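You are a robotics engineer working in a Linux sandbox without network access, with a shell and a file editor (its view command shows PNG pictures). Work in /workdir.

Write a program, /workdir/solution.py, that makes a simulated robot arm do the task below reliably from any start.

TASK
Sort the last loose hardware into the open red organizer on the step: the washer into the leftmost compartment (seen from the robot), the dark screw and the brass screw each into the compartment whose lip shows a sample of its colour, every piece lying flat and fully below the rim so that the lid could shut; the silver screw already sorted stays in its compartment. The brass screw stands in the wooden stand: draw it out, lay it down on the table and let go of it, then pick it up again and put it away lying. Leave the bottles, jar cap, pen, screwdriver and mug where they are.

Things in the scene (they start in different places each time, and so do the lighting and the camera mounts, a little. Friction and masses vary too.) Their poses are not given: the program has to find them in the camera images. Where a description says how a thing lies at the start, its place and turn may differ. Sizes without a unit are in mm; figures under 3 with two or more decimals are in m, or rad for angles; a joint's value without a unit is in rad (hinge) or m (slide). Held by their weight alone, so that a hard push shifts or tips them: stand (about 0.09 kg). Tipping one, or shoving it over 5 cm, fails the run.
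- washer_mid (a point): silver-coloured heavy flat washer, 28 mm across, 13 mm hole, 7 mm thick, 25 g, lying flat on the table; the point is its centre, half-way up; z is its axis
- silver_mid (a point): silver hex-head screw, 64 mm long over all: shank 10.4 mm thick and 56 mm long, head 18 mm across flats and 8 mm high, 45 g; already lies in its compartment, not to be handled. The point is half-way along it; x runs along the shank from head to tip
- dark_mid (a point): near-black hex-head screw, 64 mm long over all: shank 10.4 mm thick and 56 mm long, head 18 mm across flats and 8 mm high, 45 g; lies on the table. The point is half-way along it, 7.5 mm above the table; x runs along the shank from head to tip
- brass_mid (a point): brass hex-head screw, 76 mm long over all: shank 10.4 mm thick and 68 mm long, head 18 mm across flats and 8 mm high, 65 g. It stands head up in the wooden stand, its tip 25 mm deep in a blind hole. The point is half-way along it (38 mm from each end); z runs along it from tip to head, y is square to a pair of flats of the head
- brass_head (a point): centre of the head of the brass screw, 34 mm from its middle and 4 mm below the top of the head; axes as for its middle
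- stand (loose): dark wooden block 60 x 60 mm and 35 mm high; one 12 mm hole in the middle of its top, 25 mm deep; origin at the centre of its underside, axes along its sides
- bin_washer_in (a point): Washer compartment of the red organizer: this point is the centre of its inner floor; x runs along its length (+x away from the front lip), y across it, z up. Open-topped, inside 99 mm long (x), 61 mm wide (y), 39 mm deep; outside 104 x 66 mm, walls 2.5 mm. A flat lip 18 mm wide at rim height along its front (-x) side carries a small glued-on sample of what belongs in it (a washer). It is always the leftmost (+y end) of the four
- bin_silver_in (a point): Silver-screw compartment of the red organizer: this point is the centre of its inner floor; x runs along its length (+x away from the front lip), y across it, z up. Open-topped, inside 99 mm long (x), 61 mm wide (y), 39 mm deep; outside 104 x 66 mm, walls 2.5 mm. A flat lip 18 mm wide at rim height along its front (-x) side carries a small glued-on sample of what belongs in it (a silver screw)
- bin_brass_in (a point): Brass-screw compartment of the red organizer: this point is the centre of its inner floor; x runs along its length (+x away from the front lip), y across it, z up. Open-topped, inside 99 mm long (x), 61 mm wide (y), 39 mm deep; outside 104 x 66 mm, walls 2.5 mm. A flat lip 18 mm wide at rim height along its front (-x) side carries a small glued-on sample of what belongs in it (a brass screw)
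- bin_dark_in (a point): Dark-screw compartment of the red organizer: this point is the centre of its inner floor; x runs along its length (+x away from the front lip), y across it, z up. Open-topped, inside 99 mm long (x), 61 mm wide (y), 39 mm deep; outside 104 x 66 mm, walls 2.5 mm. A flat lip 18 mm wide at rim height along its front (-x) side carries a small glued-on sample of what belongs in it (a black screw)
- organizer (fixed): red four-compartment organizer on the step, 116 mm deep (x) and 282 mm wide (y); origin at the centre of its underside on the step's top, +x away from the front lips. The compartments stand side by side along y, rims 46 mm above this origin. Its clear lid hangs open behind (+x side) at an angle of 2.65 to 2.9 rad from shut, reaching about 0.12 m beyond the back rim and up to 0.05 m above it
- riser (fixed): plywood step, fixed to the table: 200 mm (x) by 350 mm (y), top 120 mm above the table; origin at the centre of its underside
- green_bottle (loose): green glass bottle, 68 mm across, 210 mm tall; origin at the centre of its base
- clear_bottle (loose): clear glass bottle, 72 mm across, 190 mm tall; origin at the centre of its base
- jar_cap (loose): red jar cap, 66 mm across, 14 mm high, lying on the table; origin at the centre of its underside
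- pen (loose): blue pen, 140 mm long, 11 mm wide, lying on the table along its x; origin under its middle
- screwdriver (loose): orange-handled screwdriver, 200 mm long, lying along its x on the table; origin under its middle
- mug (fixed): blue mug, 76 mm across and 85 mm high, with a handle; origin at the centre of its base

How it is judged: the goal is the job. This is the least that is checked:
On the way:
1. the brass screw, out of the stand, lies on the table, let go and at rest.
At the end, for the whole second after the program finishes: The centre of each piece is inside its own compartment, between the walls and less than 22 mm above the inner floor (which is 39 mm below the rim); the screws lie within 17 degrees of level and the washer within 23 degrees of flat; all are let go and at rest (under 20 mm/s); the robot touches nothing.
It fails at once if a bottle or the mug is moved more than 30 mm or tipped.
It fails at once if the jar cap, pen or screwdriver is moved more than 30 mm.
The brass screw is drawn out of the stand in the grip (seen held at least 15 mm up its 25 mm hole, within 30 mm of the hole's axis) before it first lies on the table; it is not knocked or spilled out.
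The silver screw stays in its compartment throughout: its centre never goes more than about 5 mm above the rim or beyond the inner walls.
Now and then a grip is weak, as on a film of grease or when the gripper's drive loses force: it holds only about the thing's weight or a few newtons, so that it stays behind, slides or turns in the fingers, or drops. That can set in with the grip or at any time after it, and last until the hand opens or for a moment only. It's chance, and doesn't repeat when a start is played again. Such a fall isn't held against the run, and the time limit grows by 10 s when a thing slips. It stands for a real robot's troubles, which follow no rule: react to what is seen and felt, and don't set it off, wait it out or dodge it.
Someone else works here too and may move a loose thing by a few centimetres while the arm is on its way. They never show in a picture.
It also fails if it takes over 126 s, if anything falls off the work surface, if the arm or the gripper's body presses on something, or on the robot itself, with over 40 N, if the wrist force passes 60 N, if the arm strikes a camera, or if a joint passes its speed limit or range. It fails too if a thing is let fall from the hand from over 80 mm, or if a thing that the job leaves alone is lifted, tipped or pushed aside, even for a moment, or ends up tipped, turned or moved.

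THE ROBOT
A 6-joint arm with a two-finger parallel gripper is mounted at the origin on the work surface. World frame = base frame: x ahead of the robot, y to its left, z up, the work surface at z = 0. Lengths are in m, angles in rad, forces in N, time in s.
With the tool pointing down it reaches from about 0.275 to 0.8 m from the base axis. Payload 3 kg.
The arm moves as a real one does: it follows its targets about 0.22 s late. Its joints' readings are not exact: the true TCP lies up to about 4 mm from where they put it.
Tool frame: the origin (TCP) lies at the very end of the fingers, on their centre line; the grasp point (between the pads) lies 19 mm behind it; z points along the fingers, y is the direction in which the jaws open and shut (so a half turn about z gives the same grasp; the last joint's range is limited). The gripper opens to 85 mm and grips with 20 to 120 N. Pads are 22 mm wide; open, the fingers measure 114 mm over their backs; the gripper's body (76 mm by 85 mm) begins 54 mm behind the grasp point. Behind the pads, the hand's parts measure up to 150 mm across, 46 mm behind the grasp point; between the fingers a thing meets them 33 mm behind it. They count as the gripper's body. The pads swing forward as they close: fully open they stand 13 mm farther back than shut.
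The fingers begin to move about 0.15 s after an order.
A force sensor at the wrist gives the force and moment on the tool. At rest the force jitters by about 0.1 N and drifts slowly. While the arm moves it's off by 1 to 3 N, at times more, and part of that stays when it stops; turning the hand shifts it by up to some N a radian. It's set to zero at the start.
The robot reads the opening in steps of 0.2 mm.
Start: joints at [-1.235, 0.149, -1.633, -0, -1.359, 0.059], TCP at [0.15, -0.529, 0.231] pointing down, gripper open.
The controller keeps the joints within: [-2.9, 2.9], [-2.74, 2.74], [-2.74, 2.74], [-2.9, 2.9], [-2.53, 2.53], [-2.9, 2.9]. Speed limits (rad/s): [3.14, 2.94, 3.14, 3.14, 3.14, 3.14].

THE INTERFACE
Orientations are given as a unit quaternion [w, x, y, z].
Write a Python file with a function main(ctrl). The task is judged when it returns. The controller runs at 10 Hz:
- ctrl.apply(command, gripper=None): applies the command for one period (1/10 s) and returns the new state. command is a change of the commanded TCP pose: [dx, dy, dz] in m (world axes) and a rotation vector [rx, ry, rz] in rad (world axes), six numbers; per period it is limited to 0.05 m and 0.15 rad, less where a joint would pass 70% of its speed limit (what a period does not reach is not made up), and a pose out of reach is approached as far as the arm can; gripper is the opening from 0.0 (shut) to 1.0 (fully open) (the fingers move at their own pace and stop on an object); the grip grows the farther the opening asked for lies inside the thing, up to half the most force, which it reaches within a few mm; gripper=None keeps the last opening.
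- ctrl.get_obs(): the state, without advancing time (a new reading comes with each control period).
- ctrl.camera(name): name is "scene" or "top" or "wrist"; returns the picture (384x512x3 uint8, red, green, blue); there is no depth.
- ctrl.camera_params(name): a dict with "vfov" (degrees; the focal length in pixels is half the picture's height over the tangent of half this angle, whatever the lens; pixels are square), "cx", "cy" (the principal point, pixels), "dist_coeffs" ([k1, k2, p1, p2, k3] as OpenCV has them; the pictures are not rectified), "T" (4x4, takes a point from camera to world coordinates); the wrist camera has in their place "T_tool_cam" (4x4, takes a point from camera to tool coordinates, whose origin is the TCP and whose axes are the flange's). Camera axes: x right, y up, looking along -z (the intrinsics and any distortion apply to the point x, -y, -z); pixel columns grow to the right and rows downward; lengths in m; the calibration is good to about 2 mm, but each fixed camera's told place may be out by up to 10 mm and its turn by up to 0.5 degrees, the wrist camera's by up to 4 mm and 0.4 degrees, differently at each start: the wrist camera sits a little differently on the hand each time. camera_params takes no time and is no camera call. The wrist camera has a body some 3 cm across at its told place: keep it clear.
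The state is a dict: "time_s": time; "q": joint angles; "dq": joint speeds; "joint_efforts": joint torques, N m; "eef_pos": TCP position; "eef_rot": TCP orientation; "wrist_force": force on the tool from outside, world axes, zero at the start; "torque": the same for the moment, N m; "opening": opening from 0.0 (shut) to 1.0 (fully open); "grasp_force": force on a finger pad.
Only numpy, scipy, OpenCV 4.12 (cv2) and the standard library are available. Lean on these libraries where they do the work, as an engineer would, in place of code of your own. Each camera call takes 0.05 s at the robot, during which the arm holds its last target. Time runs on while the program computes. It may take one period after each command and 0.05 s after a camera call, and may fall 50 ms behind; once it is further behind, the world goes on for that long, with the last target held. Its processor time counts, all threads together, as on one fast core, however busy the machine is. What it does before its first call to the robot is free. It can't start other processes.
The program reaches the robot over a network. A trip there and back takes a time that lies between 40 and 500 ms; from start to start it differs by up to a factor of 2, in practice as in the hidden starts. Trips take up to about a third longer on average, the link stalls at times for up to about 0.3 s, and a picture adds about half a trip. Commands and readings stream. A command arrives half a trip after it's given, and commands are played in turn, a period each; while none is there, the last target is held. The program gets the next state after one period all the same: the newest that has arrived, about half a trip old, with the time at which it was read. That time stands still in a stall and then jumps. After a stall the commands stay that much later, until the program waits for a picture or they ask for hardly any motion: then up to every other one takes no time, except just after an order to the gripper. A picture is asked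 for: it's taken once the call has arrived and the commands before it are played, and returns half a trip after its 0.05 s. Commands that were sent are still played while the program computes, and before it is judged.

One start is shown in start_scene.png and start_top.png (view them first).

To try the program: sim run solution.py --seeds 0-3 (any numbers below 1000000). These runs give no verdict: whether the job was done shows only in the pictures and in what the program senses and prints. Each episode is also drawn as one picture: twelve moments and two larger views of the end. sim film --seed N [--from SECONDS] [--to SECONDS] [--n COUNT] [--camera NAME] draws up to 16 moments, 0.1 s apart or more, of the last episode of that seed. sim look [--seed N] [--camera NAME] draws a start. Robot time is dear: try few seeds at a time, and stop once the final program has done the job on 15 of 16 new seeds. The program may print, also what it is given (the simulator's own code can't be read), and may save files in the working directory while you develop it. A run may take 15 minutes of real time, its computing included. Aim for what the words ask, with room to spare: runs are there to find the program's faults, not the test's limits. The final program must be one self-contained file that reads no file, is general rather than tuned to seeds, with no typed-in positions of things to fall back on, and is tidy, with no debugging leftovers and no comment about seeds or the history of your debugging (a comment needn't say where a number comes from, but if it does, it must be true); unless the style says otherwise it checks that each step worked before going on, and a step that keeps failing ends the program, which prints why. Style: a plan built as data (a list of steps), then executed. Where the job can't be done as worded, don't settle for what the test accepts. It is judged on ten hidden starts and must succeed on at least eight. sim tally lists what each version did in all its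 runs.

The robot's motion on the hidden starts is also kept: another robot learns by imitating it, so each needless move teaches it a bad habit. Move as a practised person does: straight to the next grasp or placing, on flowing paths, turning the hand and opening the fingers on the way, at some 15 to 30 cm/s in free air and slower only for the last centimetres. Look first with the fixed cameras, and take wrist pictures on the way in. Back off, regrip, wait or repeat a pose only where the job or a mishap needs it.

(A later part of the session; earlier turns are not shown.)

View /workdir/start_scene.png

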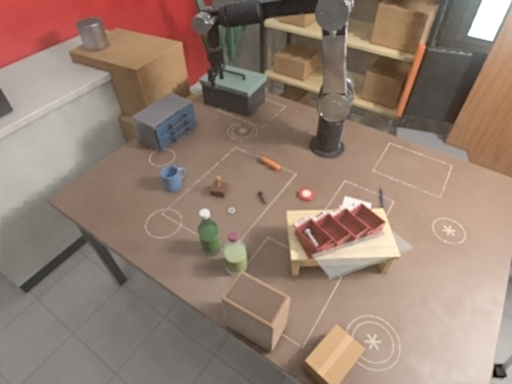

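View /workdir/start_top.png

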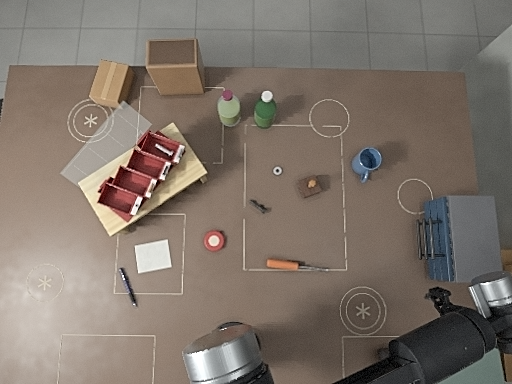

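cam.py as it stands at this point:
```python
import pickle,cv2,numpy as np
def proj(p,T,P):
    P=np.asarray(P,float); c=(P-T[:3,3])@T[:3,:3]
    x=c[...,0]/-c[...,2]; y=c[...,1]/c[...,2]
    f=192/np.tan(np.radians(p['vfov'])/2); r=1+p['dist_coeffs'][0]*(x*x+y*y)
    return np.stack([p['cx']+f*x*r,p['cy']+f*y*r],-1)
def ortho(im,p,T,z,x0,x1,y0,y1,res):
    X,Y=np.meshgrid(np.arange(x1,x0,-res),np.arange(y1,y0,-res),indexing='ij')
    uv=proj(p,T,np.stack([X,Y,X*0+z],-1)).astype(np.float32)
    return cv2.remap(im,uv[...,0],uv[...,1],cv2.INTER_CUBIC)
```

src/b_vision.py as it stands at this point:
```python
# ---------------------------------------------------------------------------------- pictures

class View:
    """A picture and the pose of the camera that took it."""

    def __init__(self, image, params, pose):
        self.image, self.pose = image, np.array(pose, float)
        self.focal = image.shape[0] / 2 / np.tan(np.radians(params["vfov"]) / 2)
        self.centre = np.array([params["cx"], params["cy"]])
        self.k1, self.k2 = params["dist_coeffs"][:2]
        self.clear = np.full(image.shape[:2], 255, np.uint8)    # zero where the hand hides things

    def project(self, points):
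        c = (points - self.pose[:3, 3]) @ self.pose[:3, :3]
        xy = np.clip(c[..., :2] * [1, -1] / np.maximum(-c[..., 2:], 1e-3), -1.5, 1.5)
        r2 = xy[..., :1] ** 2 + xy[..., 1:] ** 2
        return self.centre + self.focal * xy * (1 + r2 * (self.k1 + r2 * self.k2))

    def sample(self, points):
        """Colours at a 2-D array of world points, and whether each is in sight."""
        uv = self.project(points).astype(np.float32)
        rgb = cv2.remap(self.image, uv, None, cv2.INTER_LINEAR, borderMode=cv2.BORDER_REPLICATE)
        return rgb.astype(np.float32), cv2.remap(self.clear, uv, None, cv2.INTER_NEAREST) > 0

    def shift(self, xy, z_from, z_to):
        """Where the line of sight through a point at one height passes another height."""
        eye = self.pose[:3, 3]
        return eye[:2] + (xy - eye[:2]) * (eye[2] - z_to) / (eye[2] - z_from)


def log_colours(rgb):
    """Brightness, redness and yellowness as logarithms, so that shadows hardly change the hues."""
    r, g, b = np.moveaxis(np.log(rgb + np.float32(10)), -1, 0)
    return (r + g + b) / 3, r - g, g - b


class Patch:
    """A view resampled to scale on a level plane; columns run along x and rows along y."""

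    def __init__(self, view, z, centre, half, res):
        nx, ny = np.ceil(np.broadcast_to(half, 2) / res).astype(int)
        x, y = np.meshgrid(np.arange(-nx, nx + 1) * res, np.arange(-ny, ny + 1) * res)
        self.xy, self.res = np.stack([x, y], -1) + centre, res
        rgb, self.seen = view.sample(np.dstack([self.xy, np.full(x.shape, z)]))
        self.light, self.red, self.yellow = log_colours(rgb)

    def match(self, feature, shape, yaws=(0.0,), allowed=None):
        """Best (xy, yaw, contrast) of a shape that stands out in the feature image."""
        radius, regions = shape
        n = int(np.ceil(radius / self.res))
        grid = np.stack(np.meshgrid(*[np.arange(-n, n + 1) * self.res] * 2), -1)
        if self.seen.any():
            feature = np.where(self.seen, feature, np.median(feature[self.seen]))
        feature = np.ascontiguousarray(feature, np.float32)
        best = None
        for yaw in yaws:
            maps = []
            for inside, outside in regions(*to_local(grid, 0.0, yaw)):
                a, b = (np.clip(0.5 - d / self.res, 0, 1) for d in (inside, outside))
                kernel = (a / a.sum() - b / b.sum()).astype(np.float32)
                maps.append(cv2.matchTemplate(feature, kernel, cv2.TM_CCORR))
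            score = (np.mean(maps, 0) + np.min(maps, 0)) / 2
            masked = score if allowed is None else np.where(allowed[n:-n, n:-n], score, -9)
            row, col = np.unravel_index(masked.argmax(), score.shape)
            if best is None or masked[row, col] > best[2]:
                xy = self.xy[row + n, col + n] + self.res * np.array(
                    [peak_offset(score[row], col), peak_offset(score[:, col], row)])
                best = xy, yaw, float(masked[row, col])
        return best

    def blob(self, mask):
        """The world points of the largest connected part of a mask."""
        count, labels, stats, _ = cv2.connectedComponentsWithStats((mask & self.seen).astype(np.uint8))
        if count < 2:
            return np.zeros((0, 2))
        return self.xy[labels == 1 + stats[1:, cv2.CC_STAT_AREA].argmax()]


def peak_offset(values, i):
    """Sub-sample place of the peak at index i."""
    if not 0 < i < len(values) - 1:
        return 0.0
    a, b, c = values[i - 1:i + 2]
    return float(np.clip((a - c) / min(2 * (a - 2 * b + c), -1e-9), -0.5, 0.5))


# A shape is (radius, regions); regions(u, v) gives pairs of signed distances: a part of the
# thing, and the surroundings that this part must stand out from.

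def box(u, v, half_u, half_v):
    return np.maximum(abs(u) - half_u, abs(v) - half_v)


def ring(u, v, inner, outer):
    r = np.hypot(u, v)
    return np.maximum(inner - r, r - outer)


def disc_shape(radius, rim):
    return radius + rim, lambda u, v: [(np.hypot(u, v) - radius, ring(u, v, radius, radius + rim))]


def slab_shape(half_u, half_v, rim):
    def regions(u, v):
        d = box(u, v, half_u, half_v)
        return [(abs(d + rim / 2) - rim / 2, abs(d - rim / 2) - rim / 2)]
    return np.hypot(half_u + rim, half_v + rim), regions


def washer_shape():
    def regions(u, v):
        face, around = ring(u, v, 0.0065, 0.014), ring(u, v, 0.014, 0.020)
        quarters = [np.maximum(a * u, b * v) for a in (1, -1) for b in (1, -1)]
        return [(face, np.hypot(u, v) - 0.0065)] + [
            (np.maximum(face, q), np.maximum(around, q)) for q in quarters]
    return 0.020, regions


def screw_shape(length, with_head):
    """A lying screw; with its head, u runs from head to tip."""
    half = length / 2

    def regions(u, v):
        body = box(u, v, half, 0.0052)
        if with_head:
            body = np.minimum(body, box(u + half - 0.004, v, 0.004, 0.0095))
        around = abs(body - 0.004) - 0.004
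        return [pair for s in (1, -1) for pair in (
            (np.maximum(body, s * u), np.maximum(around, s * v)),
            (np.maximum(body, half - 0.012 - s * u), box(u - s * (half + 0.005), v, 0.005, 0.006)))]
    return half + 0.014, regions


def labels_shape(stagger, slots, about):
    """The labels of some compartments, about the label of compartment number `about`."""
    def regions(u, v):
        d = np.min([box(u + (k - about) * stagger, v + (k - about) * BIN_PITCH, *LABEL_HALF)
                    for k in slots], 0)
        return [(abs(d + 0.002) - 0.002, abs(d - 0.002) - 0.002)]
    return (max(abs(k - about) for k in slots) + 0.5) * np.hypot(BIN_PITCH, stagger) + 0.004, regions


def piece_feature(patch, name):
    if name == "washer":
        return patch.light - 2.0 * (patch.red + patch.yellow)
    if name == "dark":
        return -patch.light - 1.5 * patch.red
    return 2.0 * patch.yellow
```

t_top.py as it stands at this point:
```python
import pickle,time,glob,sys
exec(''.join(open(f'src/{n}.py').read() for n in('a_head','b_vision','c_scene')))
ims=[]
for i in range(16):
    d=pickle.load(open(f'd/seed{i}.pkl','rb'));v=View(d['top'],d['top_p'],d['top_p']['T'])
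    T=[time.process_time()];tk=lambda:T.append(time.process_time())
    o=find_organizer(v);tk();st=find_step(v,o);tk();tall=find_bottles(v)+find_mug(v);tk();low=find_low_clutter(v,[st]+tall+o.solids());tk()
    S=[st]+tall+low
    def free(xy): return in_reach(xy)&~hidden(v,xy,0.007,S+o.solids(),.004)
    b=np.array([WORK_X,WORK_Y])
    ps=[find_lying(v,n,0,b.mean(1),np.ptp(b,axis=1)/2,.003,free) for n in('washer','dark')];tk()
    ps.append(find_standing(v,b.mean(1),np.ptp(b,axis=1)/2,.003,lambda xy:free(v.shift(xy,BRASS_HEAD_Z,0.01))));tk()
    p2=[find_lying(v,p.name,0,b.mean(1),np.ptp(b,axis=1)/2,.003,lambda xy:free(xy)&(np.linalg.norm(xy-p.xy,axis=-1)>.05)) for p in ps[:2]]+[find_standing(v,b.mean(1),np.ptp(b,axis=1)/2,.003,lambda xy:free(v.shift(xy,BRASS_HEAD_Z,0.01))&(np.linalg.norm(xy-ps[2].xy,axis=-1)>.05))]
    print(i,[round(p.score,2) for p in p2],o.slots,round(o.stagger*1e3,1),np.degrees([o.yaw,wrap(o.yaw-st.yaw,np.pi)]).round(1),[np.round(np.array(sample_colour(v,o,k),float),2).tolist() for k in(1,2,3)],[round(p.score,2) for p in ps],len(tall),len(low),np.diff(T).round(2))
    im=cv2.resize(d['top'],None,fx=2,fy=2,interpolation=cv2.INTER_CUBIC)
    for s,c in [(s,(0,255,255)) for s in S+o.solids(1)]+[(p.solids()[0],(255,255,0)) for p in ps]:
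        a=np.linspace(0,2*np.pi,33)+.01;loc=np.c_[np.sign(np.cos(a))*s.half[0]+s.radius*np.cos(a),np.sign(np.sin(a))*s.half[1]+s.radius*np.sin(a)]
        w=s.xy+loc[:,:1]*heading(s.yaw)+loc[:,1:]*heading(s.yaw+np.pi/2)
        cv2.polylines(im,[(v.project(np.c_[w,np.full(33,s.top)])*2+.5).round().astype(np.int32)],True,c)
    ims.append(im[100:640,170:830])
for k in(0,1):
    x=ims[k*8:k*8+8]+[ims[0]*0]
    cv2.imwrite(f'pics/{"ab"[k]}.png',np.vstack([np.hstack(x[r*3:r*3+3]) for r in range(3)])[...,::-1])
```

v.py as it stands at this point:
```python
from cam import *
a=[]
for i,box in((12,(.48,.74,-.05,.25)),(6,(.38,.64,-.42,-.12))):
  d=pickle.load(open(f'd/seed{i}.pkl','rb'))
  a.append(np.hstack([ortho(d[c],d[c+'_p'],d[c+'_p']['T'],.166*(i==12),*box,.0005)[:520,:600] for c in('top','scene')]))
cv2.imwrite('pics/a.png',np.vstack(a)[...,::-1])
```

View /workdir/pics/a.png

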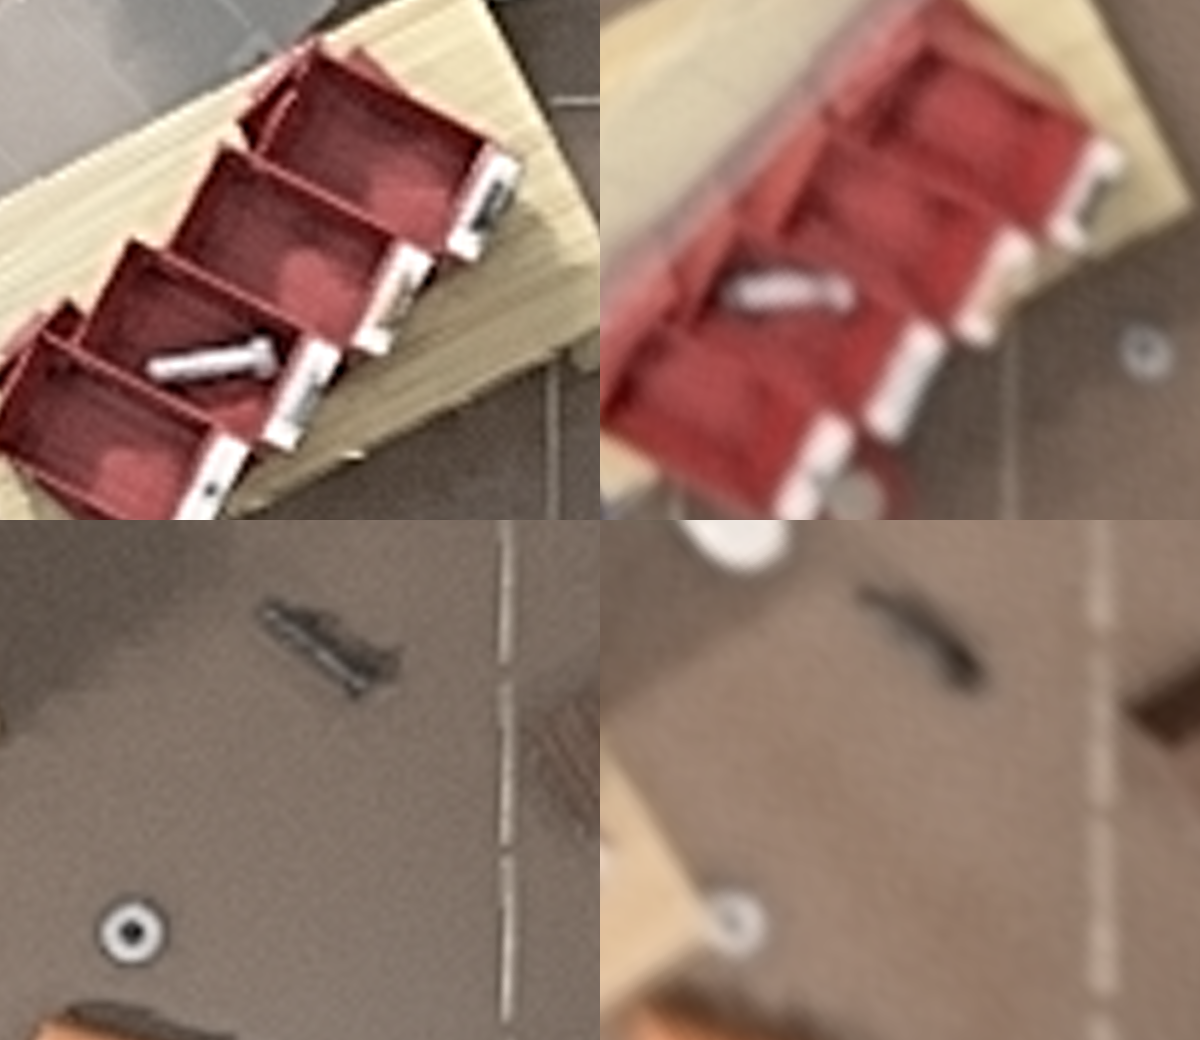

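```bash
cd /workdir; python3 - <<'E'
s=open('src/b_vision.py').read()
a=s.index("def piece_feature")
s=s[:a]+'''def piece_feature(patch, name):
    """An image in which the piece is high.  Bright neighbours lend the dark screw no contrast."""
    if name == "washer":
        return patch.light - 2.0 * (patch.red + patch.yellow)
    if name == "brass":
        return 2.0 * patch.yellow
    dark = -patch.light - 2.0 * np.minimum(patch.red, 0.25)
    levels = np.clip((dark + 6.5) * 60, 0, 255).astype(np.uint8)
    ground = cv2.medianBlur(levels, 2 * int(0.025 / patch.res) + 1) / 60 - 6.5
    return np.maximum(dark - ground, 0)


'''
open('src/b_vision.py','w').write(s)
s=open('t_top.py').read()
s=s.replace("""    ps=[find_lying(v,n,0,b.mean(1),np.ptp(b,axis=1)/2,.003,free) for n in('washer','dark')];tk()
    ps.append(find_standing(v,b.mean(1),np.ptp(b,axis=1)/2,.003,lambda xy:free(v.shift(xy,BRASS_HEAD_Z,0.01))));tk()
""","""    br=find_standing(v,b.mean(1),np.ptp(b,axis=1)/2,.003,lambda xy:free(v.shift(xy,BRASS_HEAD_Z,0.01)));tk();S.append(Solid(br.xy,.035,.042))
    ps=[find_lying(v,n,0,b.mean(1),np.ptp(b,axis=1)/2,.003,free) for n in('washer','dark')]+[br];tk()
""")
open('t_top.py','w').write(s)
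E
python3 t_top.py | cut -c1-150; cat > v.py <<'E'
import pickle
exec(''.join(open(f'src/{n}.py').read() for n in('a_head','b_vision','c_scene')))
r=[]
for i in (12,0,5):
  d=pickle.load(open(f'd/seed{i}.pkl','rb'));v=View(d['top'],d['top_p'],d['top_p']['T']);o=find_organizer(v)
  u,w=np.meshgrid(np.arange(-.03,.03,.0003),np.arange(-.04,.04,.0003),indexing='ij');row=[]
  for k in range(4):
    xy=o.label(k)+u[...,None]*heading(o.yaw)+w[...,None]*heading(o.yaw+np.pi/2)
    im=v.sample(np.dstack([xy,u*0+.166]))[0];im[abs(box(u,w,*LABEL_HALF))<.0002]=(0,255,0);row.append(im)
  r.append(np.hstack(row))
cv2.imwrite('pics/c.png',np.vstack(r)[...,::-1])
E
python3 v.py
```

View /workdir/pics/c.png

```text
0 [0.12, 0.16, 0.08] {'washer': 0, 'dark': 2, 'brass': 3} 18.5 [429.5  36.5] [[0.22, 0.01], [0.94, 0.03], [0.36, 0.1]] [0.7, 0.41, 0.15] 6 4 [0.15 0.1
1 [0.16, 0.14, 0.03] {'washer': 0, 'dark': 1, 'brass': 3} 18.5 [437.6  32.6] [[0.96, 0.08], [0.15, 0.03], [0.3, 0.12]] [0.6, 0.47, 0.2] 5 4 [0.16 0.11
2 [0.11, 0.16, 0.06] {'washer': 0, 'dark': 1, 'brass': 3} 18.4 [414.3  29.3] [[0.8, 0.01], [0.14, -0.0], [0.33, 0.09]] [0.62, 0.35, 0.16] 6 4 [0.12 0.
3 [0.12, 0.14, 0.09] {'washer': 0, 'dark': 2, 'brass': 3} 18.6 [427.  30.] [[0.29, 0.02], [0.95, 0.06], [0.38, 0.11]] [0.68, 0.4, 0.17] 6 4 [0.12 0.1 
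4 [0.12, 0.16, 0.07] {'washer': 0, 'dark': 1, 'brass': 3} 18.3 [414.9  30.9] [[1.12, 0.04], [0.23, 0.01], [0.45, 0.11]] [0.67, 0.38, 0.18] 6 4 [0.12 0
5 [0.19, 0.14, 0.09] {'washer': 0, 'dark': 2, 'brass': 1} 18.5 [418.6  29.6] [[0.47, 0.09], [0.75, 0.02], [0.17, 0.0]] [0.71, 0.34, 0.16] 6 4 [0.14 0.
6 [0.12, 0.14, 0.08] {'washer': 0, 'dark': 2, 'brass': 3} 18.5 [423.8  31.8] [[0.15, 0.01], [0.76, 0.03], [0.34, 0.1]] [0.63, 0.21, 0.19] 6 4 [0.12 0.
7 [0.24, 0.19, 0.09] {'washer': 0, 'dark': 3, 'brass': 2} 18.4 [425.  36.] [[0.25, -0.01], [0.43, 0.09], [0.97, 0.01]] [0.71, 0.44, 0.15] 6 4 [0.16 0.
8 [0.16, 0.18, 0.08] {'washer': 0, 'dark': 3, 'brass': 2} 18.5 [433.2  32.2] [[0.24, 0.02], [0.5, 0.14], [1.01, 0.08]] [0.73, 0.34, 0.16] 6 4 [0.12 0.
9 [0.14, 0.14, 0.07] {'washer': 0, 'dark': 3, 'brass': 2} 18.4 [427.9  32.9] [[0.24, 0.01], [0.41, 0.1], [0.82, 0.03]] [0.71, 0.33, 0.18] 6 4 [0.13 0.
10 [0.09, 0.13, 0.06] {'washer': 0, 'dark': 2, 'brass': 1} 18.5 [422.8  36.8] [[0.52, 0.11], [0.93, 0.02], [0.18, 0.0]] [0.75, 0.28, 0.21] 6 4 [0.13 0
11 [0.28, 0.15, 0.06] {'washer': 0, 'dark': 1, 'brass': 3} 18.5 [414.1  30.1] [[0.94, 0.08], [0.17, 0.03], [0.36, 0.12]] [0.48, 0.35, 0.17] 6 4 [0.12 
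12 [0.15, 0.15, 0.08] {'washer': 0, 'dark': 1, 'brass': 2} 18.4 [423.9  36.9] [[0.14, 0.0], [0.14, 0.06], [0.1, 0.01]] [0.66, 0.39, 0.18] 6 4 [0.11 0.
13 [0.11, 0.12, 0.05] {'washer': 0, 'dark': 3, 'brass': 1} 18.6 [417.7  28.7] [[0.48, 0.08], [0.23, -0.0], [0.69, 0.01]] [0.67, 0.38, 0.18] 6 4 [0.15 
14 [0.23, 0.14, 0.11] {'washer': 0, 'dark': 3, 'brass': 2} 18.5 [438.5  35.5] [[0.23, -0.0], [0.35, 0.06], [0.7, 0.01]] [0.7, 0.45, 0.18] 6 4 [0.16 0.
15 [0.12, 0.1, 0.06] {'washer': 0, 'dark': 2, 'brass': 1} 18.5 [416.1  32.1] [[0.43, 0.09], [0.65, 0.02], [0.17, 0.01]] [0.59, 0.38, 0.16] 6 4 [0.12 0
[ WARN:0@1.174] global loadsave.cpp:1063 imwrite_ Unsupported depth image for selected encoder is fallbacked to CV_8U.
```

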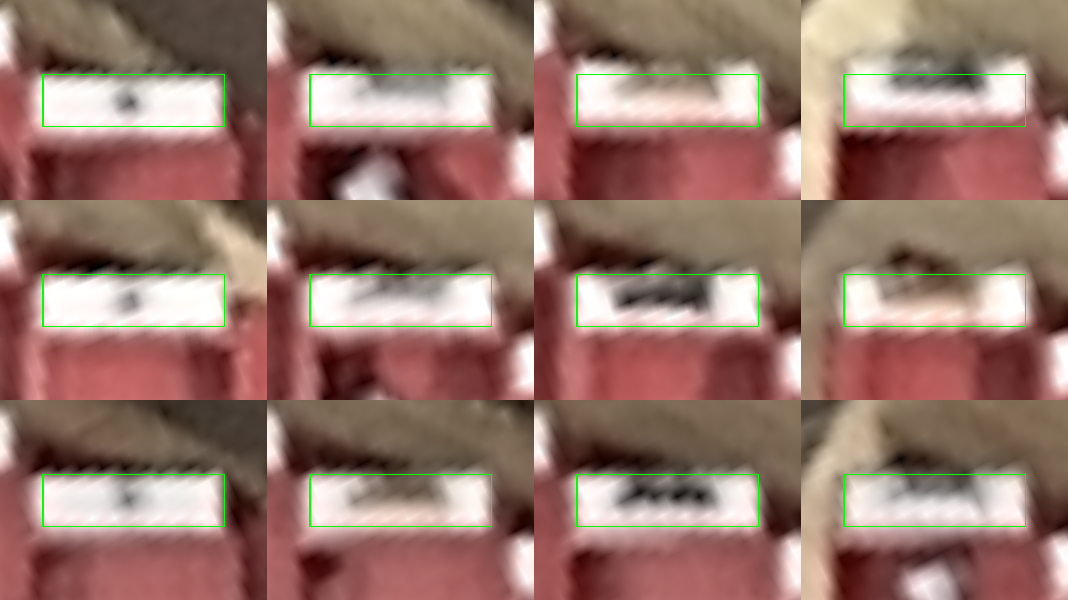

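```bash
cd /workdir; cat > v.py <<'E'
from cam import *
from scipy.optimize import least_squares
from scipy.signal import lfilter
log,pics,P=pickle.load(open('d/ex1.pkl','rb'))
idx=sorted(set(p[5] for p in pics))
for a,b in zip(idx,idx[1:]):
    L=log[a:b];c=np.array([l[0] for l in L]);t=np.array([l[3]['time_s'] for l in L]);x=np.array([l[3]['eef_pos'] for l in L])
    c0=log[a-1][0] if a else x[0]
    tt=np.arange(-1,len(L)*.1+1,.005)
    u=np.stack([np.interp(tt,np.arange(len(L)+1)*.1,np.r_[c0[k],c[:,k]]) for k in range(3)],1)
    def f(p):
        y=u-c0
        for tau in p[1:3]:
            k=np.exp(-.005/abs(tau));y=lfilter([1-k],[1,-k],y,axis=0)
        return (np.stack([np.interp(t-t[0]-p[0],tt,y[:,k]) for k in range(3)],1)+c0+[0,0,.0005]-x).ravel()
    r=least_squares(f,[.4,.1,.03]);print(len(L),r.x.round(3),abs(r.fun).max().round(4),r.fun.std().round(4))
for l in log[idx[-4]-1:idx[-3]][-22:]: print(l[3]['time_s'],l[0].round(4),l[3]['eef_pos'].round(4))
E
python3 v.py
cat > src/d_arm.py <<'E'
# --------------------------------------------------------------------------------------- arm

SHOULDER_Z, SHOULDER_Y, UPPER_ARM, FOREARM, WRIST_Y, TOOL = 0.283, 0.0181, 0.3768, 0.5043, -0.0504, 0.3186
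FAST, NEAR, SLOW = 0.27, 0.13, 0.055    # m/s: free air, near things, the last centimetres
TURN_RATE, JOINT_RATE = 1.15, 1.5       # rad/s
PERIOD = 0.1


def pose_at(xy, z, yaw, tilt=0.0):
    return np.array([xy[0], xy[1], z, yaw, tilt], float)


def moved(pose, ahead=0.0, up=0.0):
    return pose + np.array([*(ahead * heading(pose[3])), up, 0, 0])


def tool_axes(poses):
    """Rotation matrices of hand poses."""
    cy, sy, ct, st = np.cos(poses[..., 3]), np.sin(poses[..., 3]), np.cos(poses[..., 4]), np.sin(poses[..., 4])
    rows = [[cy * ct, sy, cy * st], [sy * ct, -cy, sy * st], [st, 0 * st, -ct]]
    return np.moveaxis(np.array(rows), (0, 1), (-2, -1))


def joints(poses):
    """Joint angles for an array of hand poses, and whether each pose is comfortably in range."""
    axes = tool_axes(poses)
    wrist = poses[:, :3] - TOOL * axes[:, :, 2] - [0, 0, SHOULDER_Z]
    side = np.zeros_like(wrist)     # the fifth joint's axis, along which the wrist is offset
    for _ in range(6):
        x, y, z = (wrist - WRIST_Y * side).T
        out = np.sqrt(np.maximum(x * x + y * y - SHOULDER_Y ** 2, 1e-6))
        q1 = np.arctan2(y, x) - np.arctan2(SHOULDER_Y, out)
        bend = (out ** 2 + z ** 2 - UPPER_ARM ** 2 - FOREARM ** 2) / (2 * UPPER_ARM * FOREARM)
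        elbow = np.arccos(np.clip(bend, -1, 1))
        q2 = np.arctan2(out, z) - np.arctan2(FOREARM * np.sin(elbow), UPPER_ARM + FOREARM * np.cos(elbow))
        forearm = Rotation.from_euler("ZY", np.c_[q1, q2 + elbow]).as_matrix()
        m = forearm.transpose(0, 2, 1) @ axes
        q4 = np.arctan2(m[:, 1, 2], m[:, 0, 2])
        side = forearm[:, :, 1] * np.cos(q4)[:, None] - forearm[:, :, 0] * np.sin(q4)[:, None]
    q5 = -np.arccos(np.clip(m[:, 2, 2], -1, 1))
    spin = q1 - poses[:, 3]
    q6 = spin + wrap(np.arctan2(-m[:, 2, 1], m[:, 2, 0]) - spin)
    fine = (bend < 0.93) & (elbow < 2.55) & (abs(q4) < 1.9) & (q5 < -0.4) & (q5 > -2.35) & (abs(q6) < 2.75)
    return np.c_[q1, q2, -elbow, q4, q5, q6], fine


def pad_setback(gap):
    """How far behind the TCP the fingertips stand: they swing on links 57 mm long."""
    return 0.0571 - np.sqrt(0.0571 ** 2 - (gap / 2 - 0.0057) ** 2)


def hand_spheres(gap, held=None):
    """Rows of x, y, z, radius in the tool frame: fingers, links, body, camera, and the piece held."""
    y, z = gap / 2, -pad_setback(gap)
    finger = [(0.007, y + 0.004, z - 0.005, 0.005), (0.006, y + 0.006, z - 0.017, 0.007),
              (0.005, y + 0.007, z - 0.031, 0.008), (0.005, y + 0.016, z - 0.054, 0.016),
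              (0.004, y / 2 + 0.032, -0.078, 0.018), (0.004, 0.048, -0.100, 0.018)]
    spheres = [(a * sx, b * sy, c, r) for a, b, c, r in finger for sx in (1, -1) for sy in (1, -1)]
    spheres += [(0, 0, -0.105, 0.044), (0, 0, -0.145, 0.046), (0, 0, -0.19, 0.05), (0, 0, -0.25, 0.055),
                (0, 0, -0.32, 0.075), (0.066, -0.014, -0.145, 0.024), (0.045, -0.007, -0.17, 0.025)]
    return np.array(spheres + list(held or []))


def clearance(poses, spheres, solids):
    """For each pose, the least distance from the hand to a solid."""
    points = poses[:, None, :3] + spheres[:, :3] @ tool_axes(poses).transpose(0, 2, 1)
    return np.min([(s.distance(points) - spheres[:, 3]).min(1) for s in solids], 0)


def trajectory(start, legs):
    """Poses a period apart along legs of (pose, speed), corners rounded and speed changes eased."""
    corners = np.array([start] + [pose for pose, _ in legs])
    lengths = np.linalg.norm(np.diff(corners[:, :3], axis=0), axis=1) + 1e-9
    points, speeds = [corners[:1]], []
    t = np.linspace(0, 1, 9)[1:, None]
    for i, (corner, speed) in enumerate(legs):
        entry = corner
        if i + 1 < len(legs):
            cut = min(0.45 * lengths[i], 0.45 * lengths[i + 1], 0.08)
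            entry = corner + (corners[i] - corner) * cut / lengths[i]
        last = points[-1][-1]
        points.append(last + t * (entry - last))
        speeds += [speed] * len(t)
        if i + 1 < len(legs):
            leave = corner + (corners[i + 2] - corner) * cut / lengths[i + 1]
            points.append((1 - t) ** 2 * entry + 2 * t * (1 - t) * corner + t ** 2 * leave)
            speeds += list(np.linspace(speed, legs[i + 1][1], len(t)))
    points = np.vstack(points)
    steps = np.diff(points, axis=0)
    times = np.r_[0, np.cumsum(np.max([np.linalg.norm(steps[:, :3], axis=1) / speeds,
                                       np.linalg.norm(steps[:, 3:], axis=1) / TURN_RATE,
                                       abs(np.diff(joints(points)[0], axis=0)).max(1) / JOINT_RATE], 0))]
    lags = np.linspace(0, 0.45, 10)
    weights = np.hanning(len(lags) + 2)[1:-1]
    ticks = np.arange(1, np.ceil((times[-1] + lags[-1]) / PERIOD) + 1) * PERIOD
    return np.stack([np.interp(ticks[:, None] - lags, times, column) @ weights / weights.sum()
                     for column in points.T], 1)


class Dropped(Failure):
    """The piece is no longer between the fingers."""


class Blocked(Failure):
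    """The hand has run into something."""


class Arm:
    """Streams poses to the controller and watches the grip and the wrist force meanwhile."""

    def __init__(self, ctrl):
        self.ctrl = ctrl
        self.state = ctrl.get_obs()
        self.rotation = Rotation.from_quat(self.state["eef_rot"], scalar_first=True)
        x_axis = self.rotation.apply([1, 0, 0])
        self.pose = np.r_[self.state["eef_pos"], np.arctan2(x_axis[1], x_axis[0]), 0.0]
        self.lens = ctrl.camera_params("wrist")
        self.mount = np.array(self.lens["T_tool_cam"])
        self.z_error = 0.0      # how much higher the hand is than its joints say
        self.held = None

    @property
    def gap(self):
        return self.state["opening"] * STROKE

    def send(self, pose, gap=None):
        rotation = Rotation.from_matrix(tool_axes(pose))
        command = np.r_[pose[:3] - self.pose[:3], (rotation * self.rotation.inv()).as_rotvec()]
        self.pose, self.rotation = pose, rotation
        self.state = self.ctrl.apply(command, None if gap is None else gap / STROKE)

    def hold(self, periods, gap=None):
        for _ in range(periods):
            self.send(self.pose, gap)
            gap = None

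    def follow(self, poses, gap=None):
        for pose in poses:
            self.send(pose, gap)
            gap = None

    def hand_frame(self):
        frame = np.eye(4)
        frame[:3, :3] = Rotation.from_quat(self.state["eef_rot"], scalar_first=True).as_matrix()
        frame[:3, 3] = self.state["eef_pos"] + np.array([0, 0, self.z_error])
        return frame

    def look(self, settle=2):
        self.hold(settle)
        image = self.ctrl.camera("wrist")
        self.state = self.ctrl.get_obs()
        return View(image, self.lens, self.hand_frame() @ self.mount)


E
cat > ex2_main.py <<'E'
import pickle
def main(ctrl):
    arm=Arm(ctrl);P={c:ctrl.camera_params(c) for c in('top','wrist')}
    top=ctrl.camera('top');v=View(top,P['top'],P['top']['T']);pics={}
    def pic(n,s=2):
        w=arm.look(s);pics[n]=(w.image,arm.state,arm.pose)
    pic('start',0)
    o=find_organizer(v);st=find_step(v,o);tall=[st]+find_bottles(v)+find_mug(v)+o.solids();S=tall+find_low_clutter(v,tall)
    def free(xy): return in_reach(xy)&~hidden(v,xy,0.007,S,.004)
    b=np.array([WORK_X,WORK_Y]);A=(b.mean(1),np.ptp(b,axis=1)/2,.003)
    br=find_standing(v,*A,lambda xy:free(v.shift(xy,BRASS_HEAD_Z,0.01)));S.append(Solid(br.xy,.035,.042))
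    w,d=[find_lying(v,n,0,*A,free) for n in('washer','dark')]
    go=lambda legs,g=None:arm.follow(trajectory(arm.pose,legs),g)
    yaw=wrap(o.yaw)-np.pi/2
    L=moved(pose_at(w.xy,.075,yaw),-.025)
    go([(moved(L,0,.05),FAST),(L,NEAR)],.048);pic('washer');pic('washer2',0)
    c=[w.xy+r*heading(a) for r in(.05,.06) for a in np.arange(0,6.2,.4)]
    ps=np.array([pose_at(x,0,yaw) for x in c]);cl=clearance(ps,hand_spheres(.028),S+w.solids()+d.solids());T=ps[cl.argmax()]
    go([(moved(T,0,.04),NEAR),(moved(T,0,.0045),SLOW)],.028);arm.hold(8);f0=arm.state['wrist_force'][2];touch=[]
    for k in range(22):
        arm.send(moved(arm.pose,0,-.0006));arm.hold(5);f=arm.state['wrist_force'][2]-f0;touch.append((arm.pose[2],arm.state['eef_pos'][2],f))
        if f>3:break
    print(cl.max().round(3),np.round(touch[-3:],4).tolist())
    L=moved(pose_at(d.xy,.075,wrap(d.yaw-.5,np.pi)+.5),-.025)
    go([(moved(arm.pose,0,.11),NEAR),(moved(L,0,.04),FAST),(L,NEAR)],.036);pic('dark')
    L=moved(pose_at(br.xy,.13,-1.3,.785),-.06)
    go([(moved(arm.pose,0,.09),NEAR),(L,FAST)]);pic('stand')
    L=moved(pose_at(o.label(2),.22,wrap(o.yaw)),-.025)
    go([(pose_at([.45,-.1],.24,0),FAST),(L,FAST)],.0104);pic('org')
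    go([(pose_at(o.label(0)-.03*heading(o.yaw),.225,yaw),FAST)],.028);pic('org0')
    pickle.dump(dict(P=P,top=top,pics=pics,touch=touch),open('d/ex2_%05d.pkl'%(int(P['top']['T'][0,3]*1e6)%100000),'wb'))
E
cat src/a_head.py src/b_vision.py src/c_scene.py src/d_arm.py ex2_main.py > ex2.py
cat > v.py <<'E'
import pickle
exec(''.join(open(f'src/{n}.py').read() for n in('a_head','b_vision','c_scene','d_arm')))
print(joints(np.array([[.54,-.25,.13,-1.57,.785],[.5,-.2,.13,-1.57,-.785],[.43,-.165,.07,-1.5,0]]))[0].round(2))
print([round(pad_setback(g)*1e3,2) for g in(0,.0104,.028,.047,.085)])
E
python3 v.py
```

```text
29 [0.317 0.215 0.   ] 0.0058 0.0018
13 [0.367 0.154 0.007] 0.0006 0.0003
28 [ 0.465  0.149 -0.   ] 0.0026 0.0012
37 [0.452 0.175 0.   ] 0.0033 0.0013
102 [0.468 0.074 0.074] 0.0054 0.0012
28 [ 0.44   0.313 -0.   ] 0.0037 0.0015
33 [ 0.06   0.273 -0.273] 0.0039 0.0014
56 [0.479 0.047 0.047] 0.0043 0.0017
12 [ 0.358  0.11  -0.001] 0.0023 0.0008
30.6417 [ 0.5243 -0.2303  0.13  ] [ 0.5354 -0.2435  0.1296]
30.675 [ 0.5221 -0.2277  0.13  ] [ 0.535  -0.243   0.1295]
30.75 [ 0.52  -0.225  0.13 ] [ 0.5338 -0.2417  0.1289]
30.9333 [ 0.5179 -0.2223  0.13  ] [ 0.5307 -0.2383  0.1288]
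31.0167 [ 0.5157 -0.2197  0.13  ] [ 0.5305 -0.2365  0.1287]
31.1167 [ 0.5137 -0.2171  0.13  ] [ 0.5294 -0.2343  0.1287]
31.2 [ 0.5117 -0.2146  0.13  ] [ 0.5274 -0.2324  0.1293]
31.3167 [ 0.5097 -0.2122  0.13  ] [ 0.5259 -0.2299  0.1328]
31.4083 [ 0.5079 -0.2099  0.13  ] [ 0.5244 -0.2277  0.1344]
31.5167 [ 0.5062 -0.2078  0.13  ] [ 0.522  -0.2249  0.1342]
31.6417 [ 0.5047 -0.2059  0.13  ] [ 0.5193 -0.2216  0.134 ]
31.7333 [ 0.5034 -0.2042  0.13  ] [ 0.5175 -0.2192  0.1339]
31.8167 [ 0.5022 -0.2028  0.13  ] [ 0.5159 -0.217   0.1339]
31.8167 [ 0.5013 -0.2016  0.13  ] [ 0.5159 -0.217   0.1339]
32.0333 [ 0.5006 -0.2007  0.13  ] [ 0.512  -0.2118  0.1337]
32.1333 [ 0.5001 -0.2002  0.13  ] [ 0.5103 -0.2096  0.1337]
32.225 [ 0.5  -0.2   0.13] [ 0.5089 -0.2078  0.1336]
32.2917 [ 0.5  -0.2   0.13] [ 0.5079 -0.2066  0.1336]
32.4333 [ 0.5  -0.2   0.13] [ 0.5061 -0.2043  0.1335]
32.4833 [ 0.5  -0.2   0.13] [ 0.5055 -0.2036  0.1335]
32.575 [ 0.5  -0.2   0.13] [ 0.504  -0.2023  0.1331]
32.7417 [ 0.5  -0.2   0.13] [ 0.5015 -0.201   0.1311]
[[-0.02  0.33 -1.92 -0.92 -1.1   2.07]
 [-0.67  0.6  -1.41  0.59 -1.67  0.79]
 [-0.3   0.09 -2.05  0.   -1.01  1.2 ]]
[np.float64(0.29), np.float64(0.0), np.float64(0.61), np.float64(2.85), np.float64(13.44)]
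```

```bash
cd /workdir; sim run ex2.py --seeds 3-6; cat > v.py <<'E'
from cam import *
import glob
rows=[]
for f in sorted(glob.glob('d/ex2_*'))[:4]:
    d=pickle.load(open(f,'rb'));print(f);rows.append(np.hstack([d['pics'][k][0] for k in('washer','dark','stand','org','org0')]))
cv2.imwrite('pics/a.png',cv2.resize(np.vstack(rows),None,fx=.8,fy=.8,interpolation=cv2.INTER_AREA)[...,::-1])
E
python3 v.py
```

View /workdir/pics/a.png

```text
seed 3: ran (29.38 s, 0.3 s of it while the program computed)
  peaks (forces smoothed over 0.04 s; joint_speed as a share of its limit): {'wrist_N': 17.19, 'joint_speed': 0.48}; upsets: ['washer was moved 25 mm at 3.1 s']
  printed:
    0.036 [[-0.0009, 0.0001, -0.0041], [-0.0015, -0.0005, 0.3005], [-0.0021, -0.0007, 17.0866]]
seed 4: ran (27.8 s, 0.37 s of it while the program computed)
  peaks (forces smoothed over 0.04 s; joint_speed as a share of its limit): {'wrist_N': 11.22, 'joint_speed': 0.49}
  printed:
    0.035 [[-0.0003, 0.0006, -0.217], [-0.0009, -0.0001, -0.2379], [-0.0015, -0.0007, 9.0245]]
seed 5: ran (30.69 s, 0.38 s of it while the program computed)
  peaks (forces smoothed over 0.04 s; joint_speed as a share of its limit): {'wrist_N': 16.18, 'joint_speed': 0.49}
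  printed:
    0.034 [[-0.0009, -0.0003, -0.045], [-0.0015, -0.0005, -0.2091], [-0.0021, -0.0007, 15.5569]]
seed 6: ran (28.06 s, 0.37 s of it while the program computed)
  peaks (forces smoothed over 0.04 s; joint_speed as a share of its limit): {'wrist_N': 7.57, 'joint_speed': 0.49}
  printed:
    0.033 [[-0.0003, 0.0, 0.2525], [-0.0009, 0.0, 0.2554], [-0.0015, -0.0006, 7.4412]]
seed 3 drawn, picture: /workdir/pics/film_29_3.png
seed 4 drawn, picture: /workdir/pics/film_29_4.png
seed 5 drawn, picture: /workdir/pics/film_29_5.png
seed 6 drawn, picture: /workdir/pics/film_29_6.png
4 run
d/ex2_13239.pkl
d/ex2_23167.pkl
d/ex2_87615.pkl
d/ex2_97769.pkl
```

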